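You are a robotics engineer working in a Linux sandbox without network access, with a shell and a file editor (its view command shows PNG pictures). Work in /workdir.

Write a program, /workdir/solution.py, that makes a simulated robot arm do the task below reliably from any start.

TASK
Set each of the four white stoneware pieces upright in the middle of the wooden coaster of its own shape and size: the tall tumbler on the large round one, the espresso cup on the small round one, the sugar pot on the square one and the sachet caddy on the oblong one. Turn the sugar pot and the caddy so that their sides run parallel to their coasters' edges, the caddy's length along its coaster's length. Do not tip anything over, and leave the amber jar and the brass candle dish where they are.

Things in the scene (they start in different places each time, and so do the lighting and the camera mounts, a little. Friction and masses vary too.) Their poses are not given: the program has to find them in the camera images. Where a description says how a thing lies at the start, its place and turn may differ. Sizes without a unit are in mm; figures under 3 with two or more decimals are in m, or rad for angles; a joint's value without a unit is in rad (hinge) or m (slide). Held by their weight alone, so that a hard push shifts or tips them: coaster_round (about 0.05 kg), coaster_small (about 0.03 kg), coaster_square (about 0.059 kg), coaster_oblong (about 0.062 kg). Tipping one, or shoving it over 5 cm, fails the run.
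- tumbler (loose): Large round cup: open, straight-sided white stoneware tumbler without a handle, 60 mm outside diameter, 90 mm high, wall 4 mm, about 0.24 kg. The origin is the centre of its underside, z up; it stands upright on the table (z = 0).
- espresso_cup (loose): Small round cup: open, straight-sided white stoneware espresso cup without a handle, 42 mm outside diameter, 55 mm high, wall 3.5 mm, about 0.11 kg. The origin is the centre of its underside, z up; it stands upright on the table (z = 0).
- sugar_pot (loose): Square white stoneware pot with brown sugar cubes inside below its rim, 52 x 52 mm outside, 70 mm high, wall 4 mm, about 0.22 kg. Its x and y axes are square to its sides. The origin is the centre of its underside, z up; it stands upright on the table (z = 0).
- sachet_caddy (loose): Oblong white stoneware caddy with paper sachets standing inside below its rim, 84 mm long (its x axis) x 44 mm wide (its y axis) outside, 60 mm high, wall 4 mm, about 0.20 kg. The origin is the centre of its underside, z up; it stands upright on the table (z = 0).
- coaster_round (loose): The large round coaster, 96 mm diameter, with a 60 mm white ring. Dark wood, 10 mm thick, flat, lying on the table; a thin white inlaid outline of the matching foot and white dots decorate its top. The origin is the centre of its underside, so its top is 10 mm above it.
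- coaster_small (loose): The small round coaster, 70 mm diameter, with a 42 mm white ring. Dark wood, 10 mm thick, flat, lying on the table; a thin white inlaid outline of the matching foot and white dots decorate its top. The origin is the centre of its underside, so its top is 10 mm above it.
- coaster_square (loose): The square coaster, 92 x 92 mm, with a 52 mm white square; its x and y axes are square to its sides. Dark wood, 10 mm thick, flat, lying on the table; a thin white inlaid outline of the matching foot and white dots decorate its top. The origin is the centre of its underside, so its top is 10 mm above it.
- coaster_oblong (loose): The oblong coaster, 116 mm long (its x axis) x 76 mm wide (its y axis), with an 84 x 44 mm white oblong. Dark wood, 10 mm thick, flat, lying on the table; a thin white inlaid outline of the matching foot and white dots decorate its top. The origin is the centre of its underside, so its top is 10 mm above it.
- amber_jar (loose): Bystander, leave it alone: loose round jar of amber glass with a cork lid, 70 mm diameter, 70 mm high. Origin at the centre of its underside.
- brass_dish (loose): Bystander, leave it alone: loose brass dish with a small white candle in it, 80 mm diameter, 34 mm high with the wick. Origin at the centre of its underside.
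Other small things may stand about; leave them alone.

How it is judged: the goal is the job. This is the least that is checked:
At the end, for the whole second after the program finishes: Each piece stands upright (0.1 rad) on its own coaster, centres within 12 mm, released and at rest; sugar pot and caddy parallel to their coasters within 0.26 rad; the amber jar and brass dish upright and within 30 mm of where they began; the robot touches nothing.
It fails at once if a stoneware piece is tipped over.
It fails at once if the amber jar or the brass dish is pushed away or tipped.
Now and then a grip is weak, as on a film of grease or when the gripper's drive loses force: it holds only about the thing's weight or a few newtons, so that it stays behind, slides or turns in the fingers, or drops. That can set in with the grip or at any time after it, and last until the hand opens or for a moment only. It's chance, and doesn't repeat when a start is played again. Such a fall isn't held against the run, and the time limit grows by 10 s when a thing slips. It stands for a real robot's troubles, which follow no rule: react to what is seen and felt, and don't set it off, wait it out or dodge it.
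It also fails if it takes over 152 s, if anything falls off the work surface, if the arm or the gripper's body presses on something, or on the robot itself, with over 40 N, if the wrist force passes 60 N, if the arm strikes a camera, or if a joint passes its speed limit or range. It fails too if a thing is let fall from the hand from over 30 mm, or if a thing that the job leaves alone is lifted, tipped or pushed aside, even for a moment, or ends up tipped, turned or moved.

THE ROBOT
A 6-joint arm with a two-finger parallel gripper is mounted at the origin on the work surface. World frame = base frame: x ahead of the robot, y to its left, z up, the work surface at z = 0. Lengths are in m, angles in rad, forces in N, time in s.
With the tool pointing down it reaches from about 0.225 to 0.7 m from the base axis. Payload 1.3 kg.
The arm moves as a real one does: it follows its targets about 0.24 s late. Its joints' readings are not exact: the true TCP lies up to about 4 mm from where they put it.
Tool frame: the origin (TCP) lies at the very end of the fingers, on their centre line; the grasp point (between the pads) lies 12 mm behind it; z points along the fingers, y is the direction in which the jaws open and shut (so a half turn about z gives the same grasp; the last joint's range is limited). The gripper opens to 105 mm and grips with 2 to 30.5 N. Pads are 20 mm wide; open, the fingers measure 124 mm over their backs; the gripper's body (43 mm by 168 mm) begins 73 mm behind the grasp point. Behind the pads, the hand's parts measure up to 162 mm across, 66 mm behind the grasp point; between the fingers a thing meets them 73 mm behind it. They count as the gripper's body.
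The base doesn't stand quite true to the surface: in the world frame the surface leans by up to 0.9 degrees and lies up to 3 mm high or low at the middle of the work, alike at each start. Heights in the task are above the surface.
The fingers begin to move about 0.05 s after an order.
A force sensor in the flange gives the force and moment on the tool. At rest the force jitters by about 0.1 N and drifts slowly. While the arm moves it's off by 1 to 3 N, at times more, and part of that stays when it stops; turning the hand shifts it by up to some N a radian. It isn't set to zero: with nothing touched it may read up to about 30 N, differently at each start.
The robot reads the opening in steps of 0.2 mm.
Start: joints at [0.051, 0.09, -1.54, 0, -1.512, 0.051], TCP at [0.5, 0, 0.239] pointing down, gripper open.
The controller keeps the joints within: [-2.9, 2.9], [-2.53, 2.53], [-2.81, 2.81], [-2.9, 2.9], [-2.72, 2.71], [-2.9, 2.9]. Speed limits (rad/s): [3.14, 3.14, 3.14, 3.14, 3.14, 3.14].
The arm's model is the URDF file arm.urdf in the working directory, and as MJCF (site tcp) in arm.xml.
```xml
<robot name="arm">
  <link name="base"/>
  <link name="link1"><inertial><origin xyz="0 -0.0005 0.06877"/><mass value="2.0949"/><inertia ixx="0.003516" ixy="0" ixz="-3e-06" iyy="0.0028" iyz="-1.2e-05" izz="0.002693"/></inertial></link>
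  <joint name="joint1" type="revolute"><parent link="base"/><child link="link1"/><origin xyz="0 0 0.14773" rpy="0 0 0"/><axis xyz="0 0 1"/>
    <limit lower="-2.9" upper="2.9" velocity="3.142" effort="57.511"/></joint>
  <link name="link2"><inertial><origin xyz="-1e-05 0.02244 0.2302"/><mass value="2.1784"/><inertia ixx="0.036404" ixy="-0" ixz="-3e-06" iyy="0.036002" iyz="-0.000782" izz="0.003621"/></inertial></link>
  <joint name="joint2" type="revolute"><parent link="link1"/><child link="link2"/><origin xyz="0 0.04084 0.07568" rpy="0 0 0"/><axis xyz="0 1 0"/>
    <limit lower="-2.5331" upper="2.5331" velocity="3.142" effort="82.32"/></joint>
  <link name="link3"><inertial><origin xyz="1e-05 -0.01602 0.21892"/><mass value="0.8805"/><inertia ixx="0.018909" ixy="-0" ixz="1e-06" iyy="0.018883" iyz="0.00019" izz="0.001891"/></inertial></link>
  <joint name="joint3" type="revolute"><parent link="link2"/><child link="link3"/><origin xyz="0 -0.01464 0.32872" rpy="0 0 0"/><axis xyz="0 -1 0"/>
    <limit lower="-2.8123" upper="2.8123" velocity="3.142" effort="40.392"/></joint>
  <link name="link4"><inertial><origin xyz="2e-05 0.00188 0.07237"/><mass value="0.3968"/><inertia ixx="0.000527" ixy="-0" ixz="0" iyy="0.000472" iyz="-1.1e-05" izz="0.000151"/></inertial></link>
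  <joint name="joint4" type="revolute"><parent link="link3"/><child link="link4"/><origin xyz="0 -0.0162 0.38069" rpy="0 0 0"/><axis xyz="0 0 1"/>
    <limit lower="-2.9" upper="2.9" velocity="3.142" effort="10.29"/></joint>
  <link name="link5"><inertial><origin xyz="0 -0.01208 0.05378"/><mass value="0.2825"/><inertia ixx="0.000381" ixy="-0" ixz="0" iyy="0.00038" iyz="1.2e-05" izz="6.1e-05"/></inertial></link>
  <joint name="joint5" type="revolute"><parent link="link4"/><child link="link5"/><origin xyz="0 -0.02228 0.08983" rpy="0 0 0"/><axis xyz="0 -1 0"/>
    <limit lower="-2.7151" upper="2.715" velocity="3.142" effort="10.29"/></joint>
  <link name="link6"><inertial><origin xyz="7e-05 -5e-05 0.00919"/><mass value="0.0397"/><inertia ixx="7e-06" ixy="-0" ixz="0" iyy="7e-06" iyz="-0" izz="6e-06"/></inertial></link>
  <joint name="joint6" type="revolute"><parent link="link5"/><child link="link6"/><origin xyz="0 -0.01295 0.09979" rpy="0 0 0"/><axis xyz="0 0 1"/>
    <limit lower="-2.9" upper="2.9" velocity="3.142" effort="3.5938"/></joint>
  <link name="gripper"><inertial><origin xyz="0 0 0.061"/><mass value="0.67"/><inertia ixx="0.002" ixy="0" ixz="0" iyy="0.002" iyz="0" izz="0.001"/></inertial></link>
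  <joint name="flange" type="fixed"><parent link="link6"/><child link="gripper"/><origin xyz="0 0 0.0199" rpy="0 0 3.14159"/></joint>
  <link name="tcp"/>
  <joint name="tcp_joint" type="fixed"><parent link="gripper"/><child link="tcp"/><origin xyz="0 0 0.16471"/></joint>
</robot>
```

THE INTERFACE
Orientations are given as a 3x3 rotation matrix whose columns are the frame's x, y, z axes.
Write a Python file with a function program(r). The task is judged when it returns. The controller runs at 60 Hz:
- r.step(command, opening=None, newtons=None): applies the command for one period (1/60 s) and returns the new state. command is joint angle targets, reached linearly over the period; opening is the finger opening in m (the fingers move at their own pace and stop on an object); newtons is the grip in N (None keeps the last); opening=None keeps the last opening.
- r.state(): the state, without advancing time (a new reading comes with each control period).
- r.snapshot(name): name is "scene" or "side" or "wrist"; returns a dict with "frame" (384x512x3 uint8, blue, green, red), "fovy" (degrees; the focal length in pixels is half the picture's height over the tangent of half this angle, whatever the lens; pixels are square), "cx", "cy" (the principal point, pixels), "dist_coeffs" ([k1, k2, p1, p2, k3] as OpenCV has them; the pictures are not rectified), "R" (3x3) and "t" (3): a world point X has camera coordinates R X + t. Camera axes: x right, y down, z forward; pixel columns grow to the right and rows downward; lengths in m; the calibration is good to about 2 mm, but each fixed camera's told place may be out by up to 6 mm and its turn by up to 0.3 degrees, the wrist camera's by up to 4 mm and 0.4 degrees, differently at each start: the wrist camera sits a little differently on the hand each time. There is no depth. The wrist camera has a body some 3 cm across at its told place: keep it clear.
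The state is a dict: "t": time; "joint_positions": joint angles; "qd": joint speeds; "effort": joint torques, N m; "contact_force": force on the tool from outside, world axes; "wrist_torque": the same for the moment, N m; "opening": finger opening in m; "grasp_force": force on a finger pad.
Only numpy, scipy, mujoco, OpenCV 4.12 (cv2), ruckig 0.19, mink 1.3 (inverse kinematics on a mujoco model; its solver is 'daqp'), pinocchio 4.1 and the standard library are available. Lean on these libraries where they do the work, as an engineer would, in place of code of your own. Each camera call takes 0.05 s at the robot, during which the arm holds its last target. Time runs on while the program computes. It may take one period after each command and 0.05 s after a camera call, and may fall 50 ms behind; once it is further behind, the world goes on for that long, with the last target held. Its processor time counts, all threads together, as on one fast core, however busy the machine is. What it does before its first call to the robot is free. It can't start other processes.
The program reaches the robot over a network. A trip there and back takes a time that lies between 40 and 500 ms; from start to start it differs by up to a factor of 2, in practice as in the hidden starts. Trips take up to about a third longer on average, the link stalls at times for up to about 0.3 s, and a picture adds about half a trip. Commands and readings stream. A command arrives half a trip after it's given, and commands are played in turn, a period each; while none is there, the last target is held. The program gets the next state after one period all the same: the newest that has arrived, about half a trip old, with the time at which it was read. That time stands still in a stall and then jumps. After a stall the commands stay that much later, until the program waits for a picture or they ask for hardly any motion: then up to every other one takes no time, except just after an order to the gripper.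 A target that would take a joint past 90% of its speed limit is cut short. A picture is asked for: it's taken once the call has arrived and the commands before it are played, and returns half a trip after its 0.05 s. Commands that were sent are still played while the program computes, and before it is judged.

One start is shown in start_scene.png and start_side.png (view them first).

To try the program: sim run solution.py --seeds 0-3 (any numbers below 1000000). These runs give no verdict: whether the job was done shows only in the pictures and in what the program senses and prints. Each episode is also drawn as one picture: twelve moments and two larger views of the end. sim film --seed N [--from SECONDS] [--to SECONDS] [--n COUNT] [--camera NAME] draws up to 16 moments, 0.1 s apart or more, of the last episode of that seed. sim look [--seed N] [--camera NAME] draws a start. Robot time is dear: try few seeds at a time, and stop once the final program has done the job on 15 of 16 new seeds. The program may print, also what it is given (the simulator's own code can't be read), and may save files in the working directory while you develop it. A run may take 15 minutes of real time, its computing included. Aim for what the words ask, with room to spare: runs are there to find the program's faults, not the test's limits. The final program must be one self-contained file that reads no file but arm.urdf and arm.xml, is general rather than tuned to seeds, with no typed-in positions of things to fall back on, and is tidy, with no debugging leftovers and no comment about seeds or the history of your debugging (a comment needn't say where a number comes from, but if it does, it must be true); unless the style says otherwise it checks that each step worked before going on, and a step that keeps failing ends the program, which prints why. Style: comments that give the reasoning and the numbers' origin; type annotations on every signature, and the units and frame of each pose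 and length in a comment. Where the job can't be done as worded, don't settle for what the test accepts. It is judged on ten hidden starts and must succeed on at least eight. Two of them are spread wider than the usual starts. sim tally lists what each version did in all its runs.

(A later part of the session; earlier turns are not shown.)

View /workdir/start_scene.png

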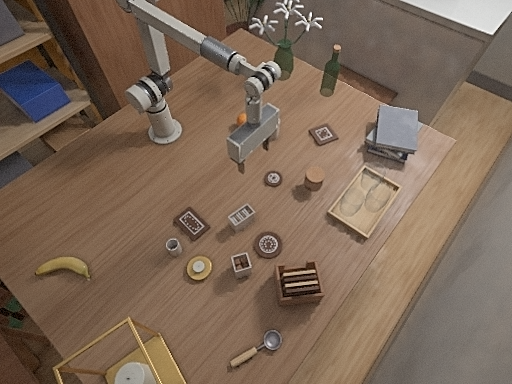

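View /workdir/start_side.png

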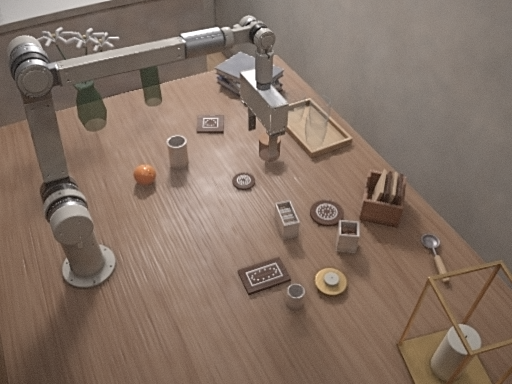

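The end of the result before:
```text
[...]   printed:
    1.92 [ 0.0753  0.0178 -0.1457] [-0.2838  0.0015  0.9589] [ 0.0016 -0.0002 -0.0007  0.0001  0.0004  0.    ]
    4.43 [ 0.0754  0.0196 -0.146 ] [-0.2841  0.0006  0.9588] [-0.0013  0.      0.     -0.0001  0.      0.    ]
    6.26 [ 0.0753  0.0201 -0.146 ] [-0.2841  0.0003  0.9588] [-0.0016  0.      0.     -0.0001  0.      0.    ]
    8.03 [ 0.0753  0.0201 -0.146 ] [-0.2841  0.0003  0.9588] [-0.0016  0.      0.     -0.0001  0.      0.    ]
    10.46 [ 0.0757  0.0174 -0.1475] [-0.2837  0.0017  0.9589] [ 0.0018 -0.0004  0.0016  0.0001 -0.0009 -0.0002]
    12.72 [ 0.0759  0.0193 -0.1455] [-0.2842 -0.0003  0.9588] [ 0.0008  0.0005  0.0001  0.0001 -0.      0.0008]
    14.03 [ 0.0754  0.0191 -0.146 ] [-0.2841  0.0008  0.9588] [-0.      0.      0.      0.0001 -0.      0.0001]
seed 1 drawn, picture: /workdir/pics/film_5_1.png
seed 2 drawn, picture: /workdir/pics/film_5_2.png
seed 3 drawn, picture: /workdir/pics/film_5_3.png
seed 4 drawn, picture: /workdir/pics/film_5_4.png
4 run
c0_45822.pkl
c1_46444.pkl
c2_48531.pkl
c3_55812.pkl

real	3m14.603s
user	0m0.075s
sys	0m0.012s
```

```bash
cd /workdir; cat > dev/show.py <<'E'
import pickle,glob,cv2,numpy as np,sys
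for k,f in enumerate(sorted(glob.glob('data/c*.pkl'))):
    v,l=pickle.load(open(f,'rb'))
    W=[x['frame'] for x in v if x['name']=='wrist']; O=[x['frame'] for x in v if x['name']!='wrist']
    A=W+[O[0],O[3]]
    cv2.imwrite(f'/tmp/c{k}.png',np.vstack([np.hstack(A[i:i+3]) for i in (0,3,6)]))
E
python dev/show.py
```

View /tmp/c0.png

View /tmp/c1.png

View /tmp/c3.png

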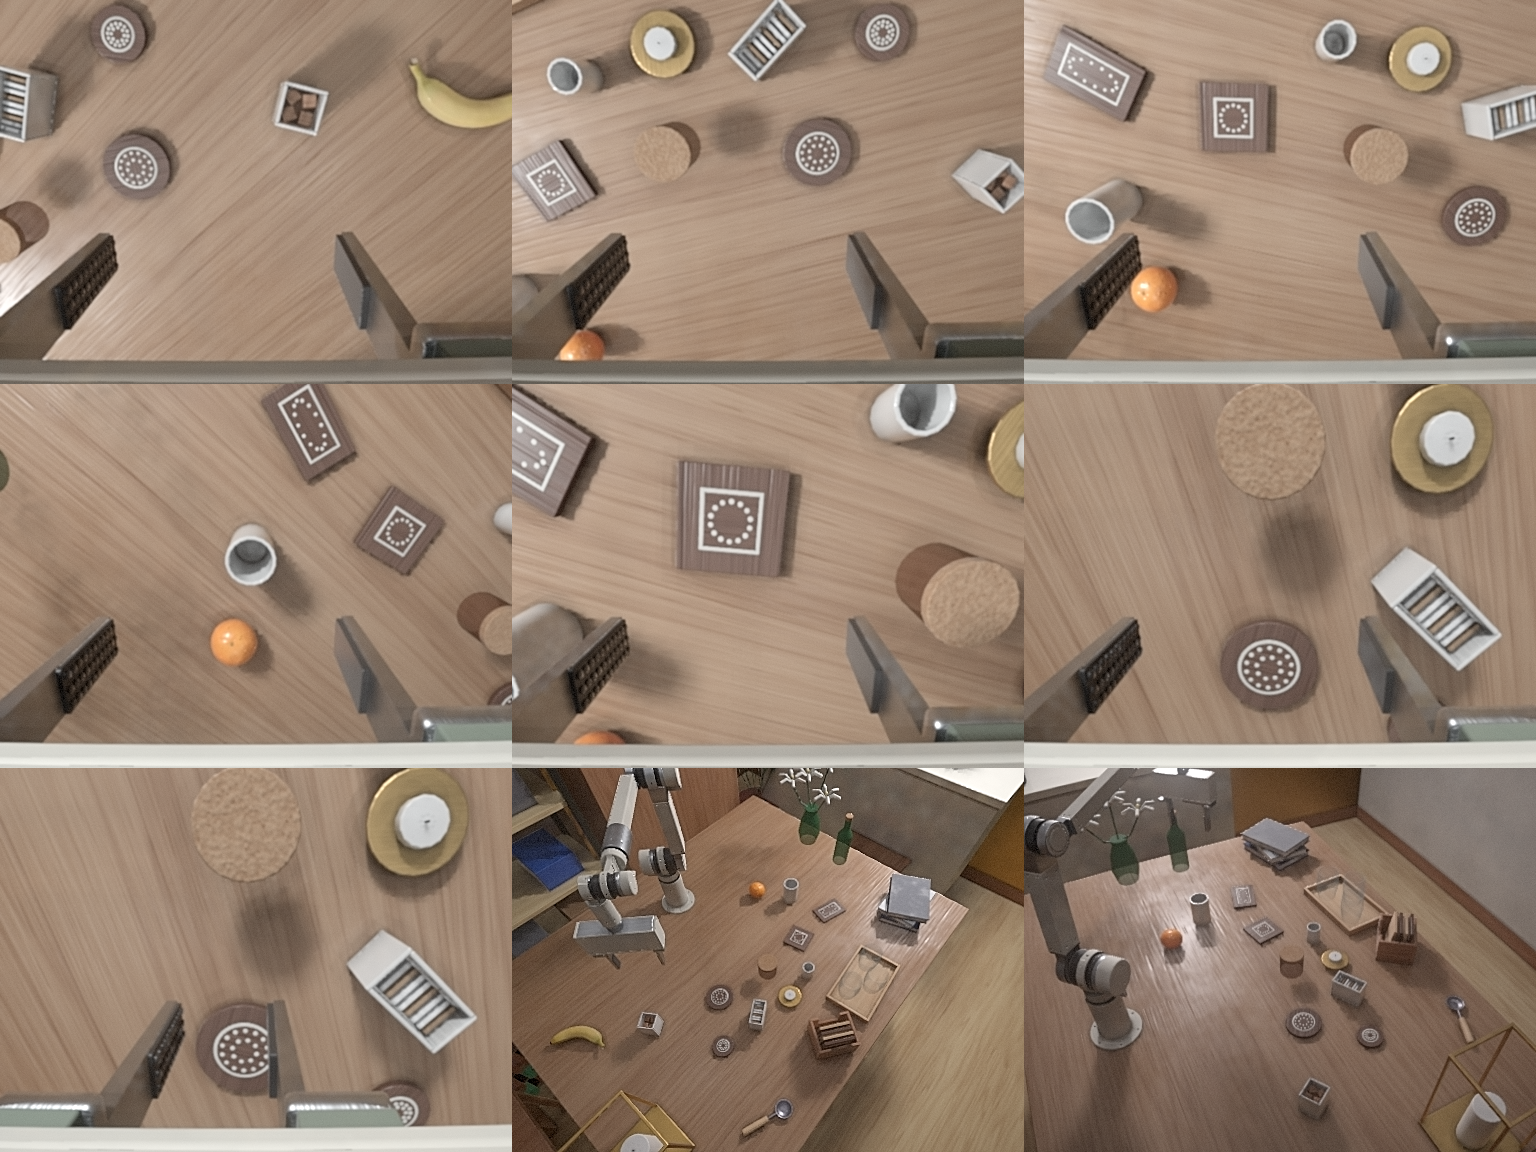

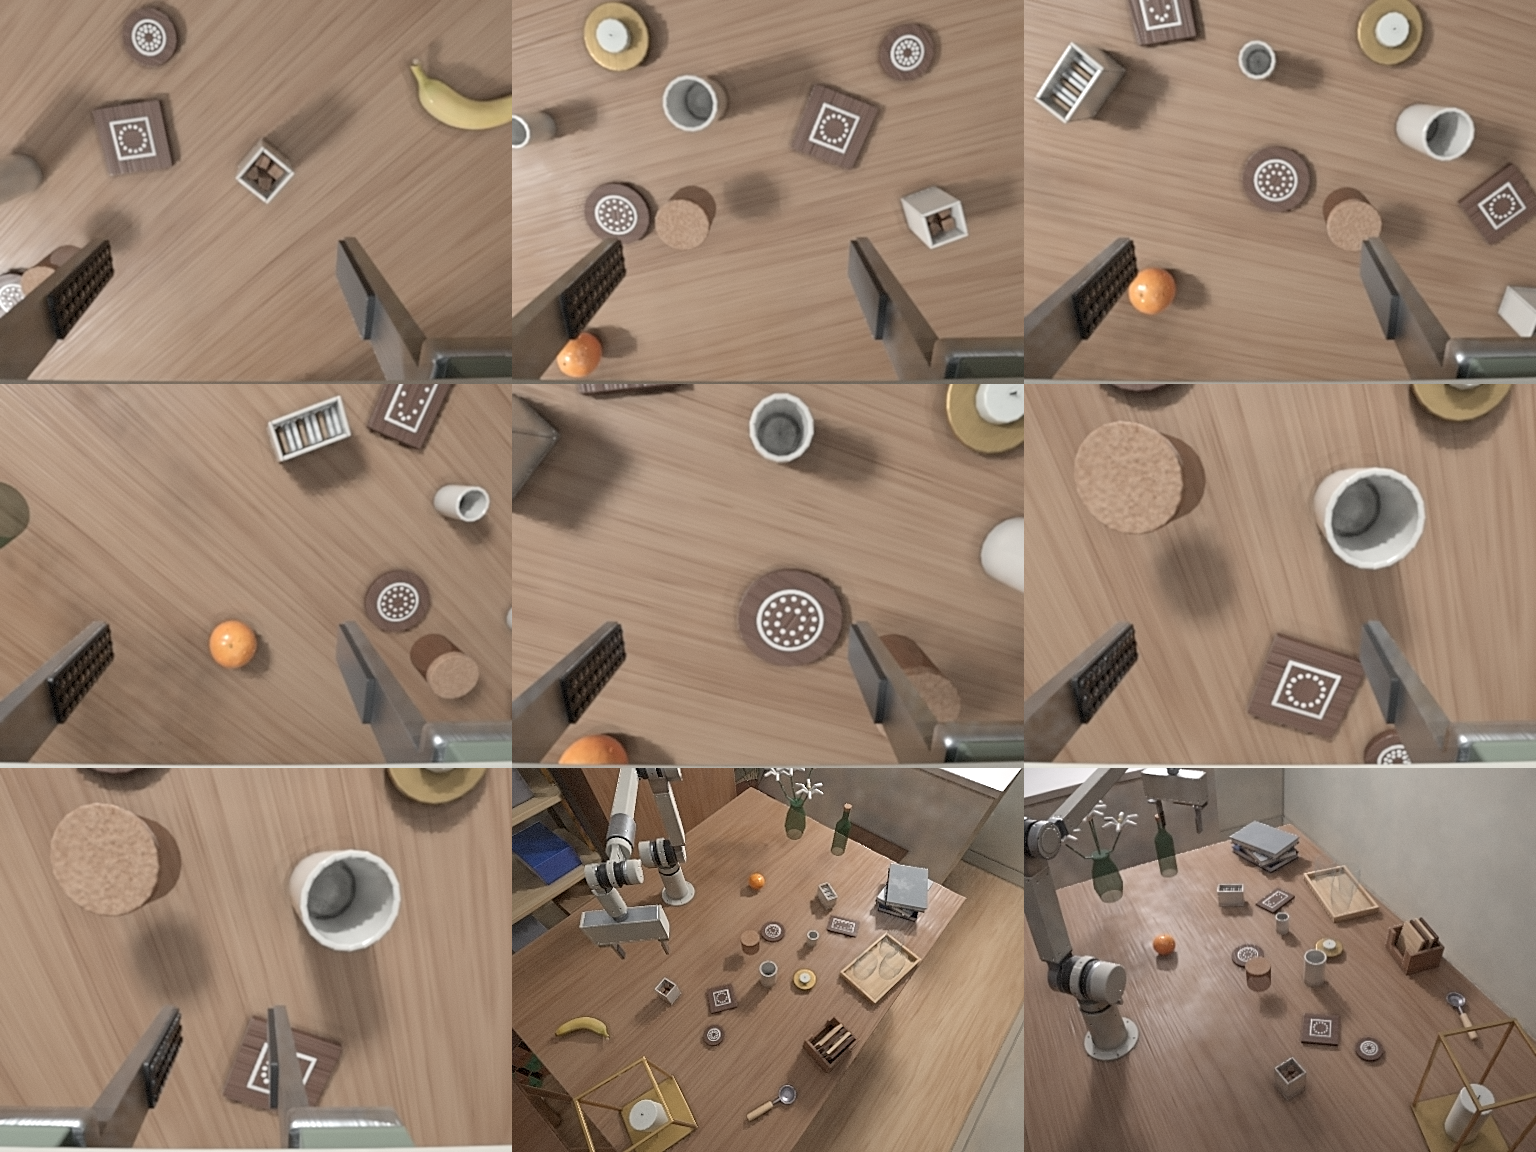

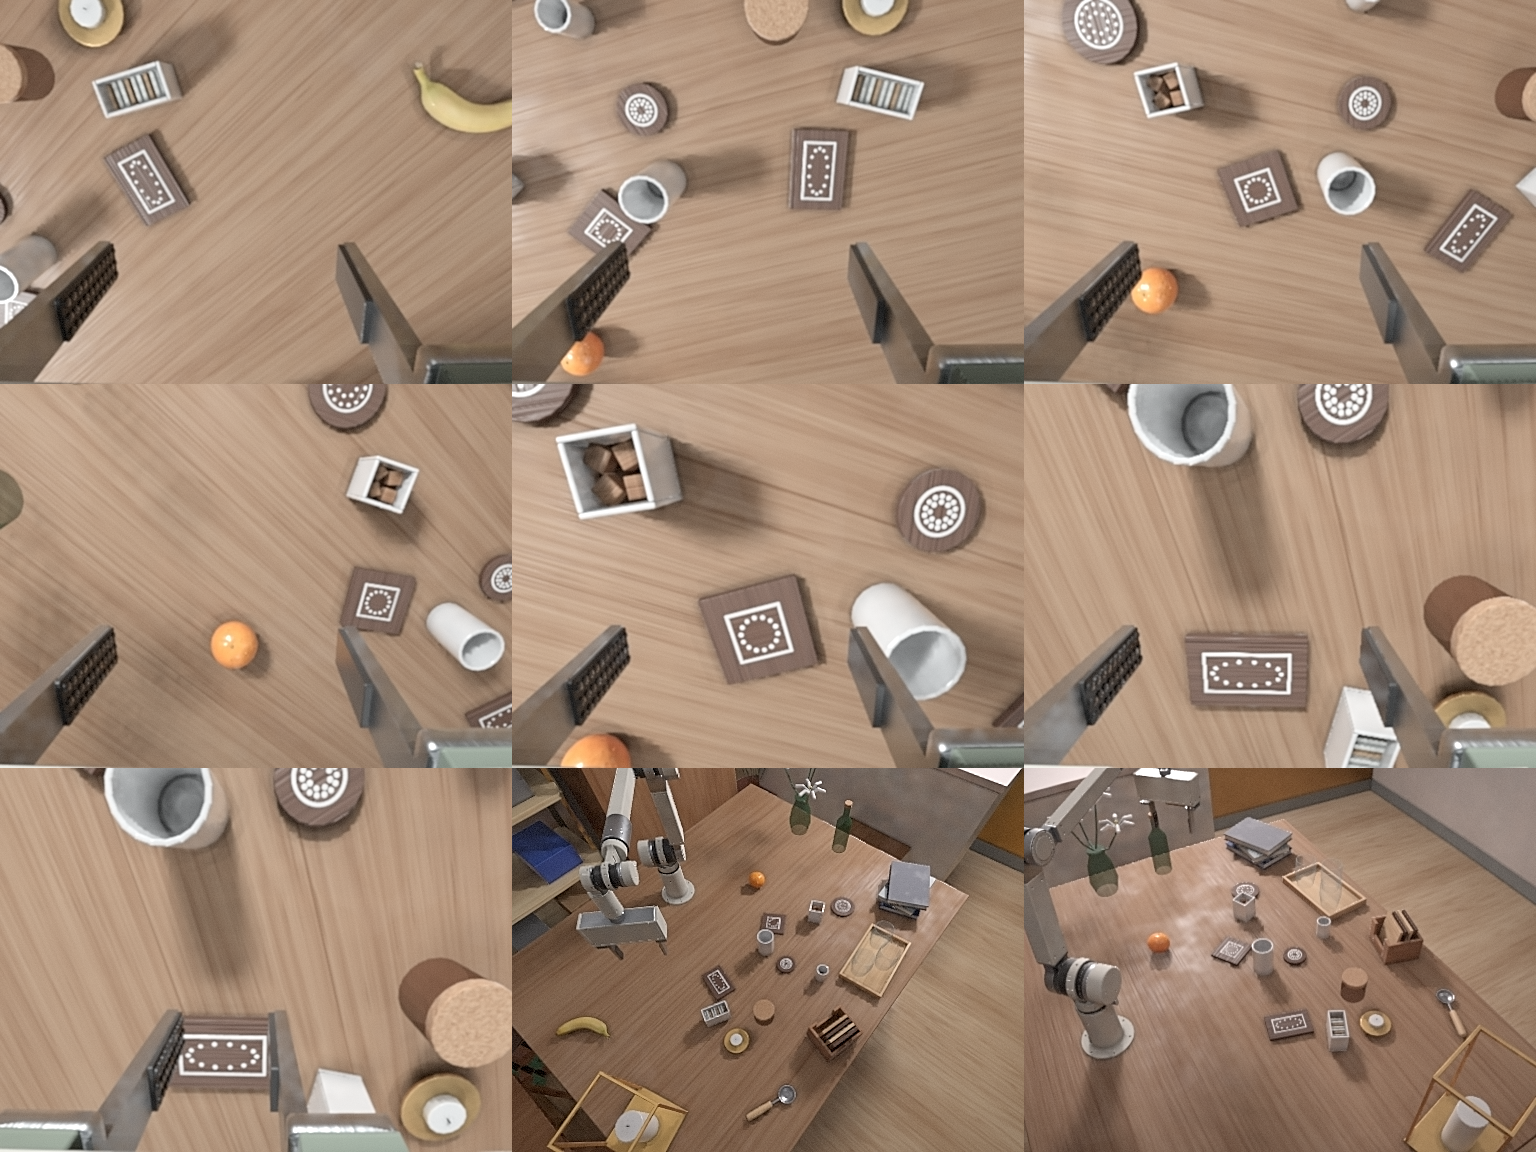

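```bash
cd /workdir; cat > dev/z.py <<'E'
import pickle,glob,cv2,numpy as np,sys
np.set_printoptions(precision=4,suppress=True,linewidth=170)
F=sorted(glob.glob('data/c*.pkl'))
v,l=pickle.load(open(F[3],'rb'))
W=[x for x in v if x['name']=='wrist']
cv2.imwrite('/tmp/z.png',cv2.resize(W[4]['frame'],None,fx=3,fy=3,interpolation=cv2.INTER_CUBIC))
for f in F:
    v,l=pickle.load(open(f,'rb')); print([(x['fovy'],x['cx'],x['cy'],x['dist_coeffs'][0]) for x in v if x['name']=='wrist'][0], v[0].keys())
for i in list(range(0,330,5))+list(range(len(l)-62,len(l),3)):
    c,s=l[i]; print(i,round(s['t'],3),c[0].round(4),s['joint_positions'][0].round(4),s['qd'][0].round(3),s['contact_force'],s['wrist_torque'],round(s['opening'],4))
E
python dev/z.py
```

View /tmp/z.png

```text
(59.42729398953563, 260.6696715227121, 189.74675679242353, np.float64(-0.02811785177578773)) dict_keys(['frame', 'fovy', 'cx', 'cy', 'dist_coeffs', 'R', 't', 'name', 'state', 'q'])
(59.42729398953563, 260.6696715227121, 189.74675679242353, np.float64(-0.02811785177578773)) dict_keys(['frame', 'fovy', 'cx', 'cy', 'dist_coeffs', 'R', 't', 'name', 'state', 'q'])
(59.42729398953563, 260.6696715227121, 189.74675679242353, np.float64(-0.02811785177578773)) dict_keys(['frame', 'fovy', 'cx', 'cy', 'dist_coeffs', 'R', 't', 'name', 'state', 'q'])
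(59.42729398953563, 260.6696715227121, 189.74675679242353, np.float64(-0.02811785177578773)) dict_keys(['frame', 'fovy', 'cx', 'cy', 'dist_coeffs', 'R', 't', 'name', 'state', 'q'])
0 0.0 0.0505 0.0505 -0.001 [ -0.5955  -5.6815 -22.2634] [ 0.3851 -0.0354 -0.0004] 0.1052
5 0.0 0.048 0.0505 -0.001 [ -0.5955  -5.6815 -22.2634] [ 0.3851 -0.0354 -0.0004] 0.1052
10 0.0 0.0351 0.0505 -0.001 [ -0.5955  -5.6815 -22.2634] [ 0.3851 -0.0354 -0.0004] 0.1052
15 0.033 0.0038 0.0505 0.0 [ -0.9394  -5.8574 -22.238 ] [ 0.3845 -0.0374 -0.0039] 0.1052
20 0.208 -0.0482 0.0505 0.002 [ -0.6242  -5.7521 -22.3169] [ 0.3868 -0.0349 -0.0027] 0.1052
25 0.292 -0.1211 0.0505 0.002 [ -0.4682  -5.4706 -22.0825] [ 0.3918 -0.0349 -0.0053] 0.1052
30 0.4 -0.2109 0.0505 0.001 [ -0.3686  -5.8571 -22.1687] [ 0.3974 -0.0348  0.0034] 0.1052
35 0.467 -0.3095 0.0504 -0.012 [ -0.0781  -5.5834 -22.4465] [ 0.4018 -0.0507  0.0029] 0.1052
40 0.542 -0.409 0.0468 -0.09 [ -0.3672  -5.3945 -22.6369] [ 0.4225 -0.0326  0.0016] 0.1052
45 0.625 -0.5024 0.0338 -0.232 [ -0.6665  -4.2237 -22.5156] [ 0.4341 -0.0422  0.0064] 0.1052
50 0.708 -0.5811 0.0069 -0.415 [  0.0051  -4.256  -21.6339] [ 0.4374 -0.0639  0.005 ] 0.1052
55 0.817 -0.6394 -0.0527 -0.687 [ -0.056   -4.5139 -20.9321] [ 0.4418 -0.0913  0.0122] 0.1052
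60 0.875 -0.6769 -0.0968 -0.824 [  1.3093  -5.2585 -21.8223] [ 0.4254 -0.1138  0.015 ] 0.1052
65 0.958 -0.6946 -0.1727 -0.985 [ -0.4368  -5.3377 -20.8215] [ 0.4035 -0.1468  0.0177] 0.1052
70 1.05 -0.6993 -0.268 -1.08 [ -0.162   -6.4562 -22.1446] [ 0.3646 -0.1717  0.0206] 0.1052
75 1.133 -0.6995 -0.359 -1.086 [ -0.5292  -7.4445 -21.2831] [ 0.3322 -0.1968  0.0296] 0.1052
80 1.217 -0.6995 -0.4469 -1.007 [ -2.0948  -8.0427 -22.2293] [ 0.2852 -0.1975  0.039 ] 0.1052
85 1.3 -0.6995 -0.5249 -0.855 [ -1.3521  -8.5911 -22.8247] [ 0.267  -0.2081  0.0417] 0.1052
90 1.383 -0.6995 -0.5882 -0.656 [ -1.677   -7.8708 -23.6979] [ 0.2495 -0.2102  0.047 ] 0.1052
95 1.408 -0.6995 -0.6038 -0.593 [ -1.5724  -8.6469 -23.4509] [ 0.2553 -0.2135  0.0506] 0.1052
100 2.858 -0.6995 -0.6995 0.0 [ -1.8138  -6.6325 -22.6304] [ 0.2831 -0.27    0.0558] 0.1052
105 2.95 -0.6981 -0.6995 0.0 [ -1.8597  -7.0736 -22.1017] [ 0.2786 -0.2687  0.0543] 0.1052
110 3.033 -0.6879 -0.6995 0.001 [ -1.857   -6.7686 -22.4196] [ 0.2701 -0.274   0.0698] 0.1052
115 3.117 -0.6608 -0.6995 0.002 [ -1.6202  -6.7143 -22.2296] [ 0.2786 -0.2785  0.0566] 0.1052
120 3.2 -0.6129 -0.6995 0.002 [ -1.685   -6.6253 -22.3308] [ 0.2826 -0.2679  0.0602] 0.1052
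125 3.283 -0.5463 -0.6995 0.003 [ -1.5725  -6.6408 -22.266 ] [ 0.2796 -0.2664  0.0618] 0.1052
130 3.367 -0.469 -0.6995 0.01 [ -1.7696  -6.7591 -22.3714] [ 0.2559 -0.2523  0.0593] 0.1052
135 3.458 -0.3896 -0.6935 0.133 [ -2.2725  -7.5729 -22.2597] [ 0.2554 -0.2386  0.0531] 0.1052
140 3.542 -0.3167 -0.6753 0.304 [ -1.6636  -7.4729 -22.1447] [ 0.2509 -0.2364  0.0534] 0.1052
145 3.583 -0.259 -0.6615 0.355 [ -2.1874  -7.8583 -21.9632] [ 0.2694 -0.2384  0.0582] 0.1052
150 3.7 -0.2218 -0.6092 0.568 [ -2.453   -8.6741 -21.8733] [ 0.2588 -0.2218  0.0519] 0.1052
155 3.758 -0.2043 -0.5727 0.681 [ -2.6732  -7.3496 -22.0621] [ 0.2663 -0.2171  0.0533] 0.1052
160 3.825 -0.1997 -0.5235 0.785 [ -1.8283  -7.456  -21.8187] [ 0.2903 -0.2186  0.0431] 0.1052
165 3.925 -0.1995 -0.4416 0.834 [ -0.9874  -6.2658 -21.4565] [ 0.329  -0.2137  0.0386] 0.1052
170 4.008 -0.1995 -0.3739 0.775 [  0.2554  -5.7398 -22.9434] [ 0.3707 -0.2145  0.032 ] 0.1052
175 4.117 -0.1995 -0.2994 0.586 [ -1.5484  -6.8936 -21.784 ] [ 0.4091 -0.1844  0.0346] 0.1052
180 4.2 -0.1995 -0.2584 0.402 [ -1.3093  -5.8656 -21.9931] [ 0.4151 -0.1618  0.0204] 0.1052
185 4.283 -0.1995 -0.232 0.239 [ -0.2435  -5.7407 -22.0441] [ 0.4149 -0.1475  0.0356] 0.1052
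190 4.733 -0.1994 -0.2014 0.007 [ -0.6689  -6.6635 -21.8103] [ 0.3746 -0.1194  0.024 ] 0.1052
195 4.733 -0.1955 -0.2014 0.007 [ -0.6689  -6.6635 -21.8103] [ 0.3746 -0.1194  0.024 ] 0.1052
200 4.983 -0.1795 -0.2 0.003 [ -0.8939  -6.9263 -22.7582] [ 0.3656 -0.1223  0.0212] 0.1052
205 5.042 -0.1441 -0.1998 -0.0 [ -1.063   -6.7346 -22.5354] [ 0.3725 -0.1307  0.0164] 0.1052
210 5.117 -0.0881 -0.1997 -0.001 [ -0.9637  -7.0594 -22.2916] [ 0.3652 -0.1131  0.0221] 0.1052
215 5.15 -0.0162 -0.1997 0.004 [ -0.9821  -6.9009 -22.3292] [ 0.3729 -0.1221  0.0274] 0.1052
220 5.225 0.063 -0.199 0.018 [ -1.1707  -6.8522 -22.4535] [ 0.3675 -0.1222  0.0141] 0.1052
225 5.383 0.1408 -0.185 0.201 [ -1.3434  -7.1127 -23.0533] [ 0.3369 -0.1079  0.0138] 0.1052
230 5.467 0.2086 -0.1616 0.364 [ -1.1806  -7.5228 -22.2794] [ 0.3325 -0.1059  0.0078] 0.1052
235 5.542 0.2584 -0.1288 0.513 [ -2.1656  -7.4394 -21.7947] [ 0.3237 -0.0878  0.0142] 0.1052
240 5.642 0.2873 -0.0671 0.714 [ -0.5686  -6.1248 -22.4803] [ 0.3392 -0.0892  0.0056] 0.1052
245 5.725 0.2986 -0.0029 0.818 [  0.3255  -7.1204 -21.4528] [ 0.3662 -0.0706  0.0071] 0.1052
250 5.817 0.3005 0.0735 0.834 [  0.0857  -6.0594 -23.2399] [ 0.4069 -0.0462 -0.0052] 0.1052
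255 5.9 0.3005 0.1403 0.754 [  0.1156  -6.6089 -22.0902] [ 0.4291 -0.0156 -0.01  ] 0.1052
260 5.958 0.3005 0.1815 0.655 [ -1.4469  -4.7343 -22.8127] [ 0.4408  0.0026 -0.0069] 0.1052
265 6.033 0.3005 0.2247 0.491 [ -1.3388  -4.3391 -21.2383] [ 0.4466  0.0306 -0.0105] 0.1052
270 6.117 0.3005 0.2582 0.314 [ -0.7757  -5.2797 -22.3918] [ 0.4318  0.0424 -0.011 ] 0.1052
275 6.183 0.3005 0.2751 0.193 [ -0.6625  -4.6185 -22.3404] [ 0.4259  0.0613 -0.0141] 0.1052
280 6.758 0.3012 0.2997 0.005 [ -0.0928  -5.7469 -22.6004] [ 0.3829  0.0528 -0.0198] 0.1052
285 6.842 0.3089 0.3 0.006 [ -0.2486  -5.4858 -22.2929] [ 0.3801  0.0572 -0.0176] 0.1052
290 6.933 0.3321 0.3002 0.004 [ -0.1683  -5.8221 -22.0751] [ 0.3823  0.0548 -0.0212] 0.1052
295 7.017 0.3759 0.3003 0.003 [ -0.1456  -5.7503 -21.9616] [ 0.377   0.057  -0.0164] 0.1052
300 7.083 0.4392 0.3004 0.001 [ -0.5021  -5.3855 -22.1235] [ 0.3898  0.0553 -0.0142] 0.1052
305 7.142 0.5151 0.3005 0.005 [  0.0716  -5.6164 -22.1249] [ 0.3781  0.0521 -0.0147] 0.1052
310 7.225 0.5948 0.3016 0.033 [ -0.4571  -5.8192 -22.3699] [ 0.3831  0.0536 -0.0284] 0.1052
315 7.367 0.6696 0.3167 0.213 [ -0.4318  -6.0018 -22.1018] [ 0.3346  0.0461 -0.0194] 0.1052
320 7.433 0.731 0.3355 0.356 [ -0.0033  -7.0144 -21.8216] [ 0.325   0.0467 -0.0187] 0.1052
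325 7.533 0.7724 0.3823 0.58 [  0.6453  -6.5358 -21.934 ] [ 0.3384  0.0514 -0.0266] 0.1052
566 13.908 -0.1539 -0.1532 -0.004 [ -0.8824  -2.4777 -22.7161] [ 0.1324  0.316  -0.0408] 0.1052
569 13.958 -0.1539 -0.1534 -0.004 [ -0.5983  -2.0394 -22.5962] [ 0.1388  0.3177 -0.0454] 0.1052
572 13.958 -0.1539 -0.1534 -0.004 [ -0.5983  -2.0394 -22.5962] [ 0.1388  0.3177 -0.0454] 0.1052
575 14.008 -0.1539 -0.1535 0.001 [ -0.9777  -2.6166 -22.7831] [ 0.1437  0.326  -0.0424] 0.1052
578 14.058 -0.1539 -0.1536 -0.005 [ -0.7623  -2.7896 -22.6225] [ 0.1391  0.3195 -0.0373] 0.1052
581 14.117 -0.1539 -0.1537 -0.0 [ -0.8628  -2.3794 -22.9327] [ 0.1367  0.3223 -0.0425] 0.1052
584 14.167 -0.1539 -0.1537 -0.002 [ -0.7447  -2.5509 -22.6983] [ 0.1393  0.3242 -0.0416] 0.1052
587 14.258 -0.1539 -0.1538 -0.003 [ -0.6736  -2.5138 -22.6273] [ 0.1446  0.3247 -0.0517] 0.1024
590 14.308 -0.1539 -0.1538 0.0 [ -0.5136  -2.5056 -22.8297] [ 0.14    0.3163 -0.0333] 0.0942
593 14.358 -0.1539 -0.1539 -0.002 [ -0.8741  -2.553  -22.4027] [ 0.1411  0.3221 -0.0408] 0.0841
596 14.383 -0.1539 -0.1539 -0.001 [ -0.8199  -2.4377 -22.5654] [ 0.1446  0.3224 -0.0357] 0.0786
599 14.433 -0.1539 -0.1539 -0.002 [ -0.8524  -2.4406 -23.0079] [ 0.1425  0.3206 -0.0347] 0.0675
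602 14.483 -0.1539 -0.1539 -0.0 [ -0.9837  -2.3014 -22.6875] [ 0.1366  0.316  -0.0549] 0.056
605 14.517 -0.1539 -0.1539 -0.002 [ -0.7616  -2.394  -22.866 ] [ 0.1414  0.3178 -0.0321] 0.0486
608 14.567 -0.1539 -0.1539 -0.001 [ -0.4662  -2.436  -22.8336] [ 0.1439  0.3188 -0.0476] 0.0432
611 14.658 -0.1539 -0.1539 0.001 [ -0.5192  -2.1573 -22.6956] [ 0.142   0.3268 -0.0368] 0.0404
614 14.708 -0.1539 -0.1539 -0.001 [ -0.6074  -2.1585 -22.6821] [ 0.1411  0.3208 -0.0427] 0.0402
617 14.767 -0.1539 -0.1539 0.0 [ -0.633   -2.564  -22.7069] [ 0.1379  0.319  -0.0471] 0.0399
620 14.817 -0.1539 -0.1539 -0.001 [ -0.8126  -2.518  -22.706 ] [ 0.1302  0.3213 -0.0461] 0.0399
623 14.867 -0.1539 -0.1539 -0.004 [ -0.5868  -2.447  -22.6846] [ 0.1437  0.3239 -0.0421] 0.0399
626 14.917 -0.1539 -0.1539 -0.004 [ -0.8406  -2.4783 -22.8469] [ 0.145   0.3204 -0.0389] 0.0399
```

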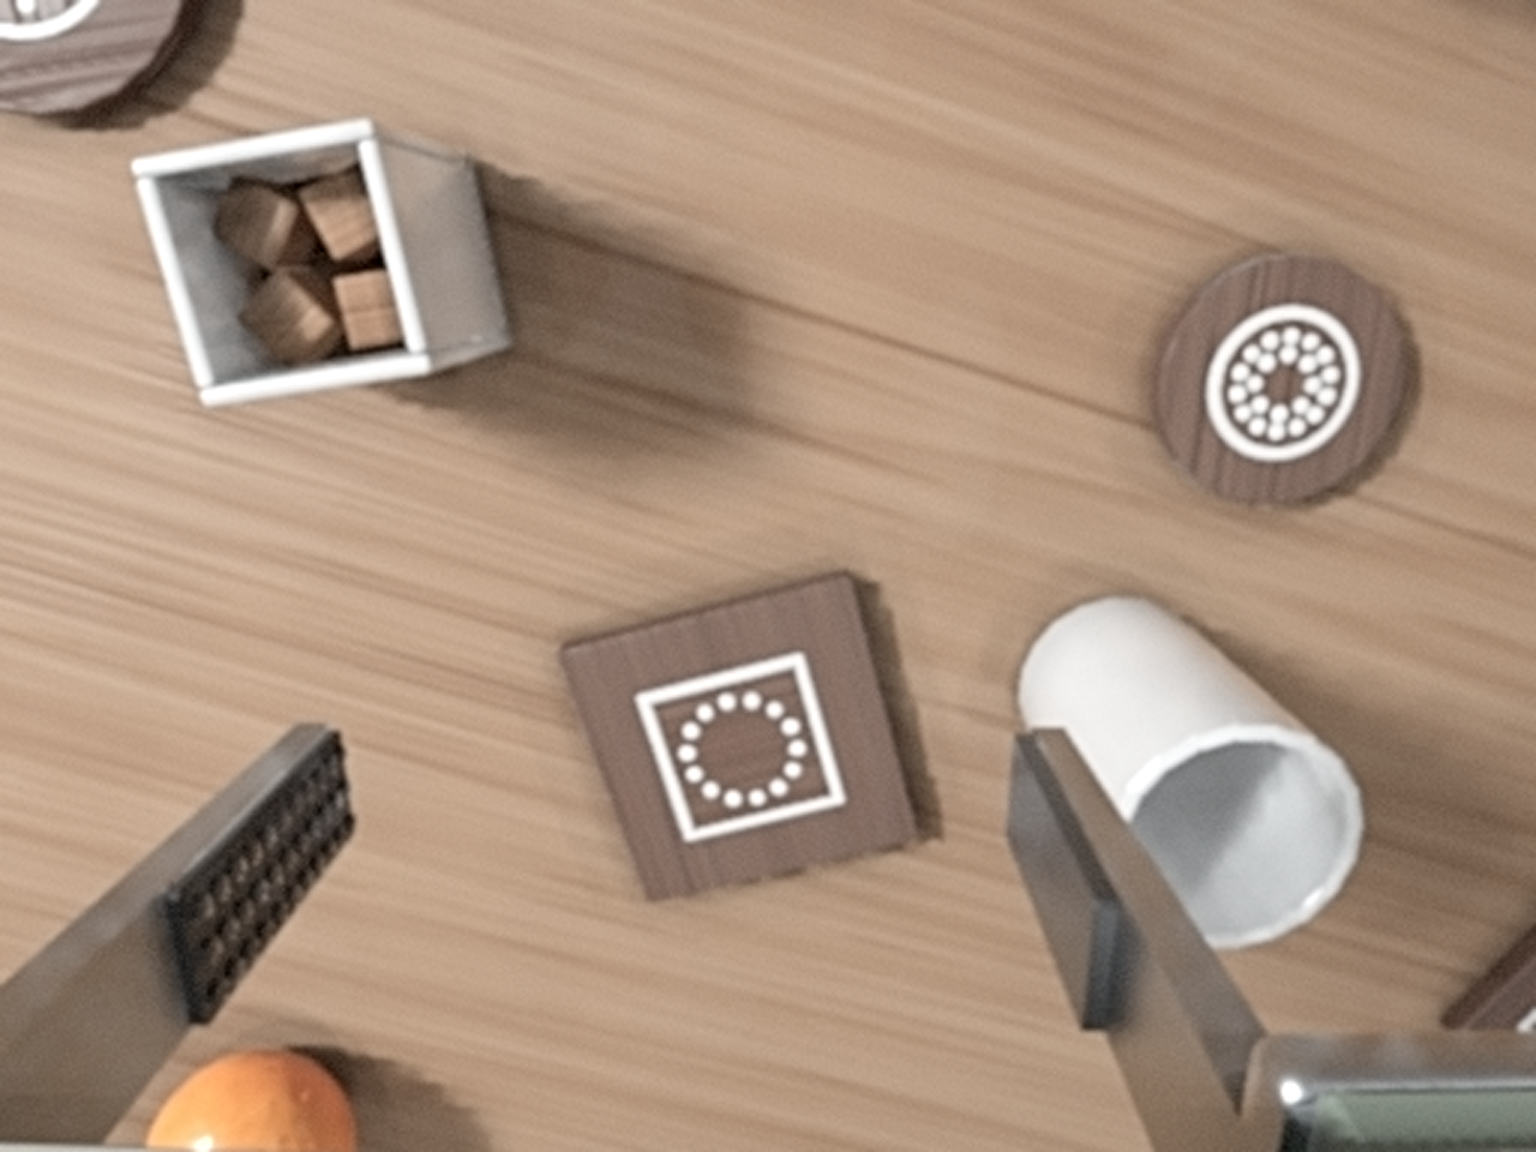

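```bash
cd /workdir; cat > dev/ortho.py <<'E'
import pickle,glob,cv2,numpy as np,sys
F=sorted(glob.glob('data/c*.pkl'))
def rect(x,z,res=0.002,x0=0.1,x1=0.9,y0=-0.6,y1=0.6):
    f=192/np.tan(np.radians(x['fovy'])/2); K=np.array([[f,0,x['cx']],[0,f,x['cy']],[0,0,1]])
    im=cv2.undistort(x['frame'],K,x['dist_coeffs'])
    A=np.array([[0,-res,x1],[-res,0,y1],[0,0,z]]); H=x['R']@A; H[:,2]+=x['t']
    return cv2.warpPerspective(im,K@H,(int((y1-y0)/res),int((x1-x0)/res)),flags=cv2.INTER_LINEAR|cv2.WARP_INVERSE_MAP)
rows=[]
for f in F:
    v,l=pickle.load(open(f,'rb')); s=[x for x in v if x['name']=='scene'][0]
    a=rect(s,0,0.0016)
    for xx in np.arange(0.1,0.9,0.1): cv2.line(a,(0,int((0.9-xx)/.0016)),(10,int((0.9-xx)/.0016)),(0,255,0))
    for r in (.3,.5,.7): cv2.circle(a,(int(.6/.0016),int(.9/.0016)),int(r/.0016),(0,255,0))
    rows.append(a)
cv2.imwrite('/tmp/o.png',np.vstack([np.hstack(rows[:2]),np.hstack(rows[2:])]))
out=[]
for f,k in zip(F,(1,2,1,2)):
    v,l=pickle.load(open(f,'rb')); x=[x for x in v if x['name']=='wrist'][k]
    im=x['frame'].astype(np.float32)+1; b=cv2.GaussianBlur(im,(0,0),1.0); L=np.log(b)
    yel=L[...,1]-L[...,2]+L[...,1]-L[...,0]; sat=L[...,2]-L[...,0]
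    g=np.log(cv2.GaussianBlur(im,(0,0),0.7).mean(2)); gx=cv2.Sobel(g,cv2.CV_32F,1,0)/8; gy=cv2.Sobel(g,cv2.CV_32F,0,1)/8
    B=lambda a:cv2.GaussianBlur(a,(0,0),2.5); a,c,d=B(gx*gx),B(gy*gy),B(gx*gy); lm=np.sqrt(np.maximum((a+c)/2-np.sqrt((a-c)**2/4+d*d),0))
    u=lambda a:cv2.cvtColor(np.clip(a,0,255).astype(np.uint8),cv2.COLOR_GRAY2BGR)
    out.append(np.hstack([x['frame'],u(128+yel*600),u(sat*300),u(lm*15000)]))
cv2.imwrite('/tmp/f.png',np.vstack(out))
E
python dev/ortho.py
```

View /tmp/o.png

View /tmp/f.png

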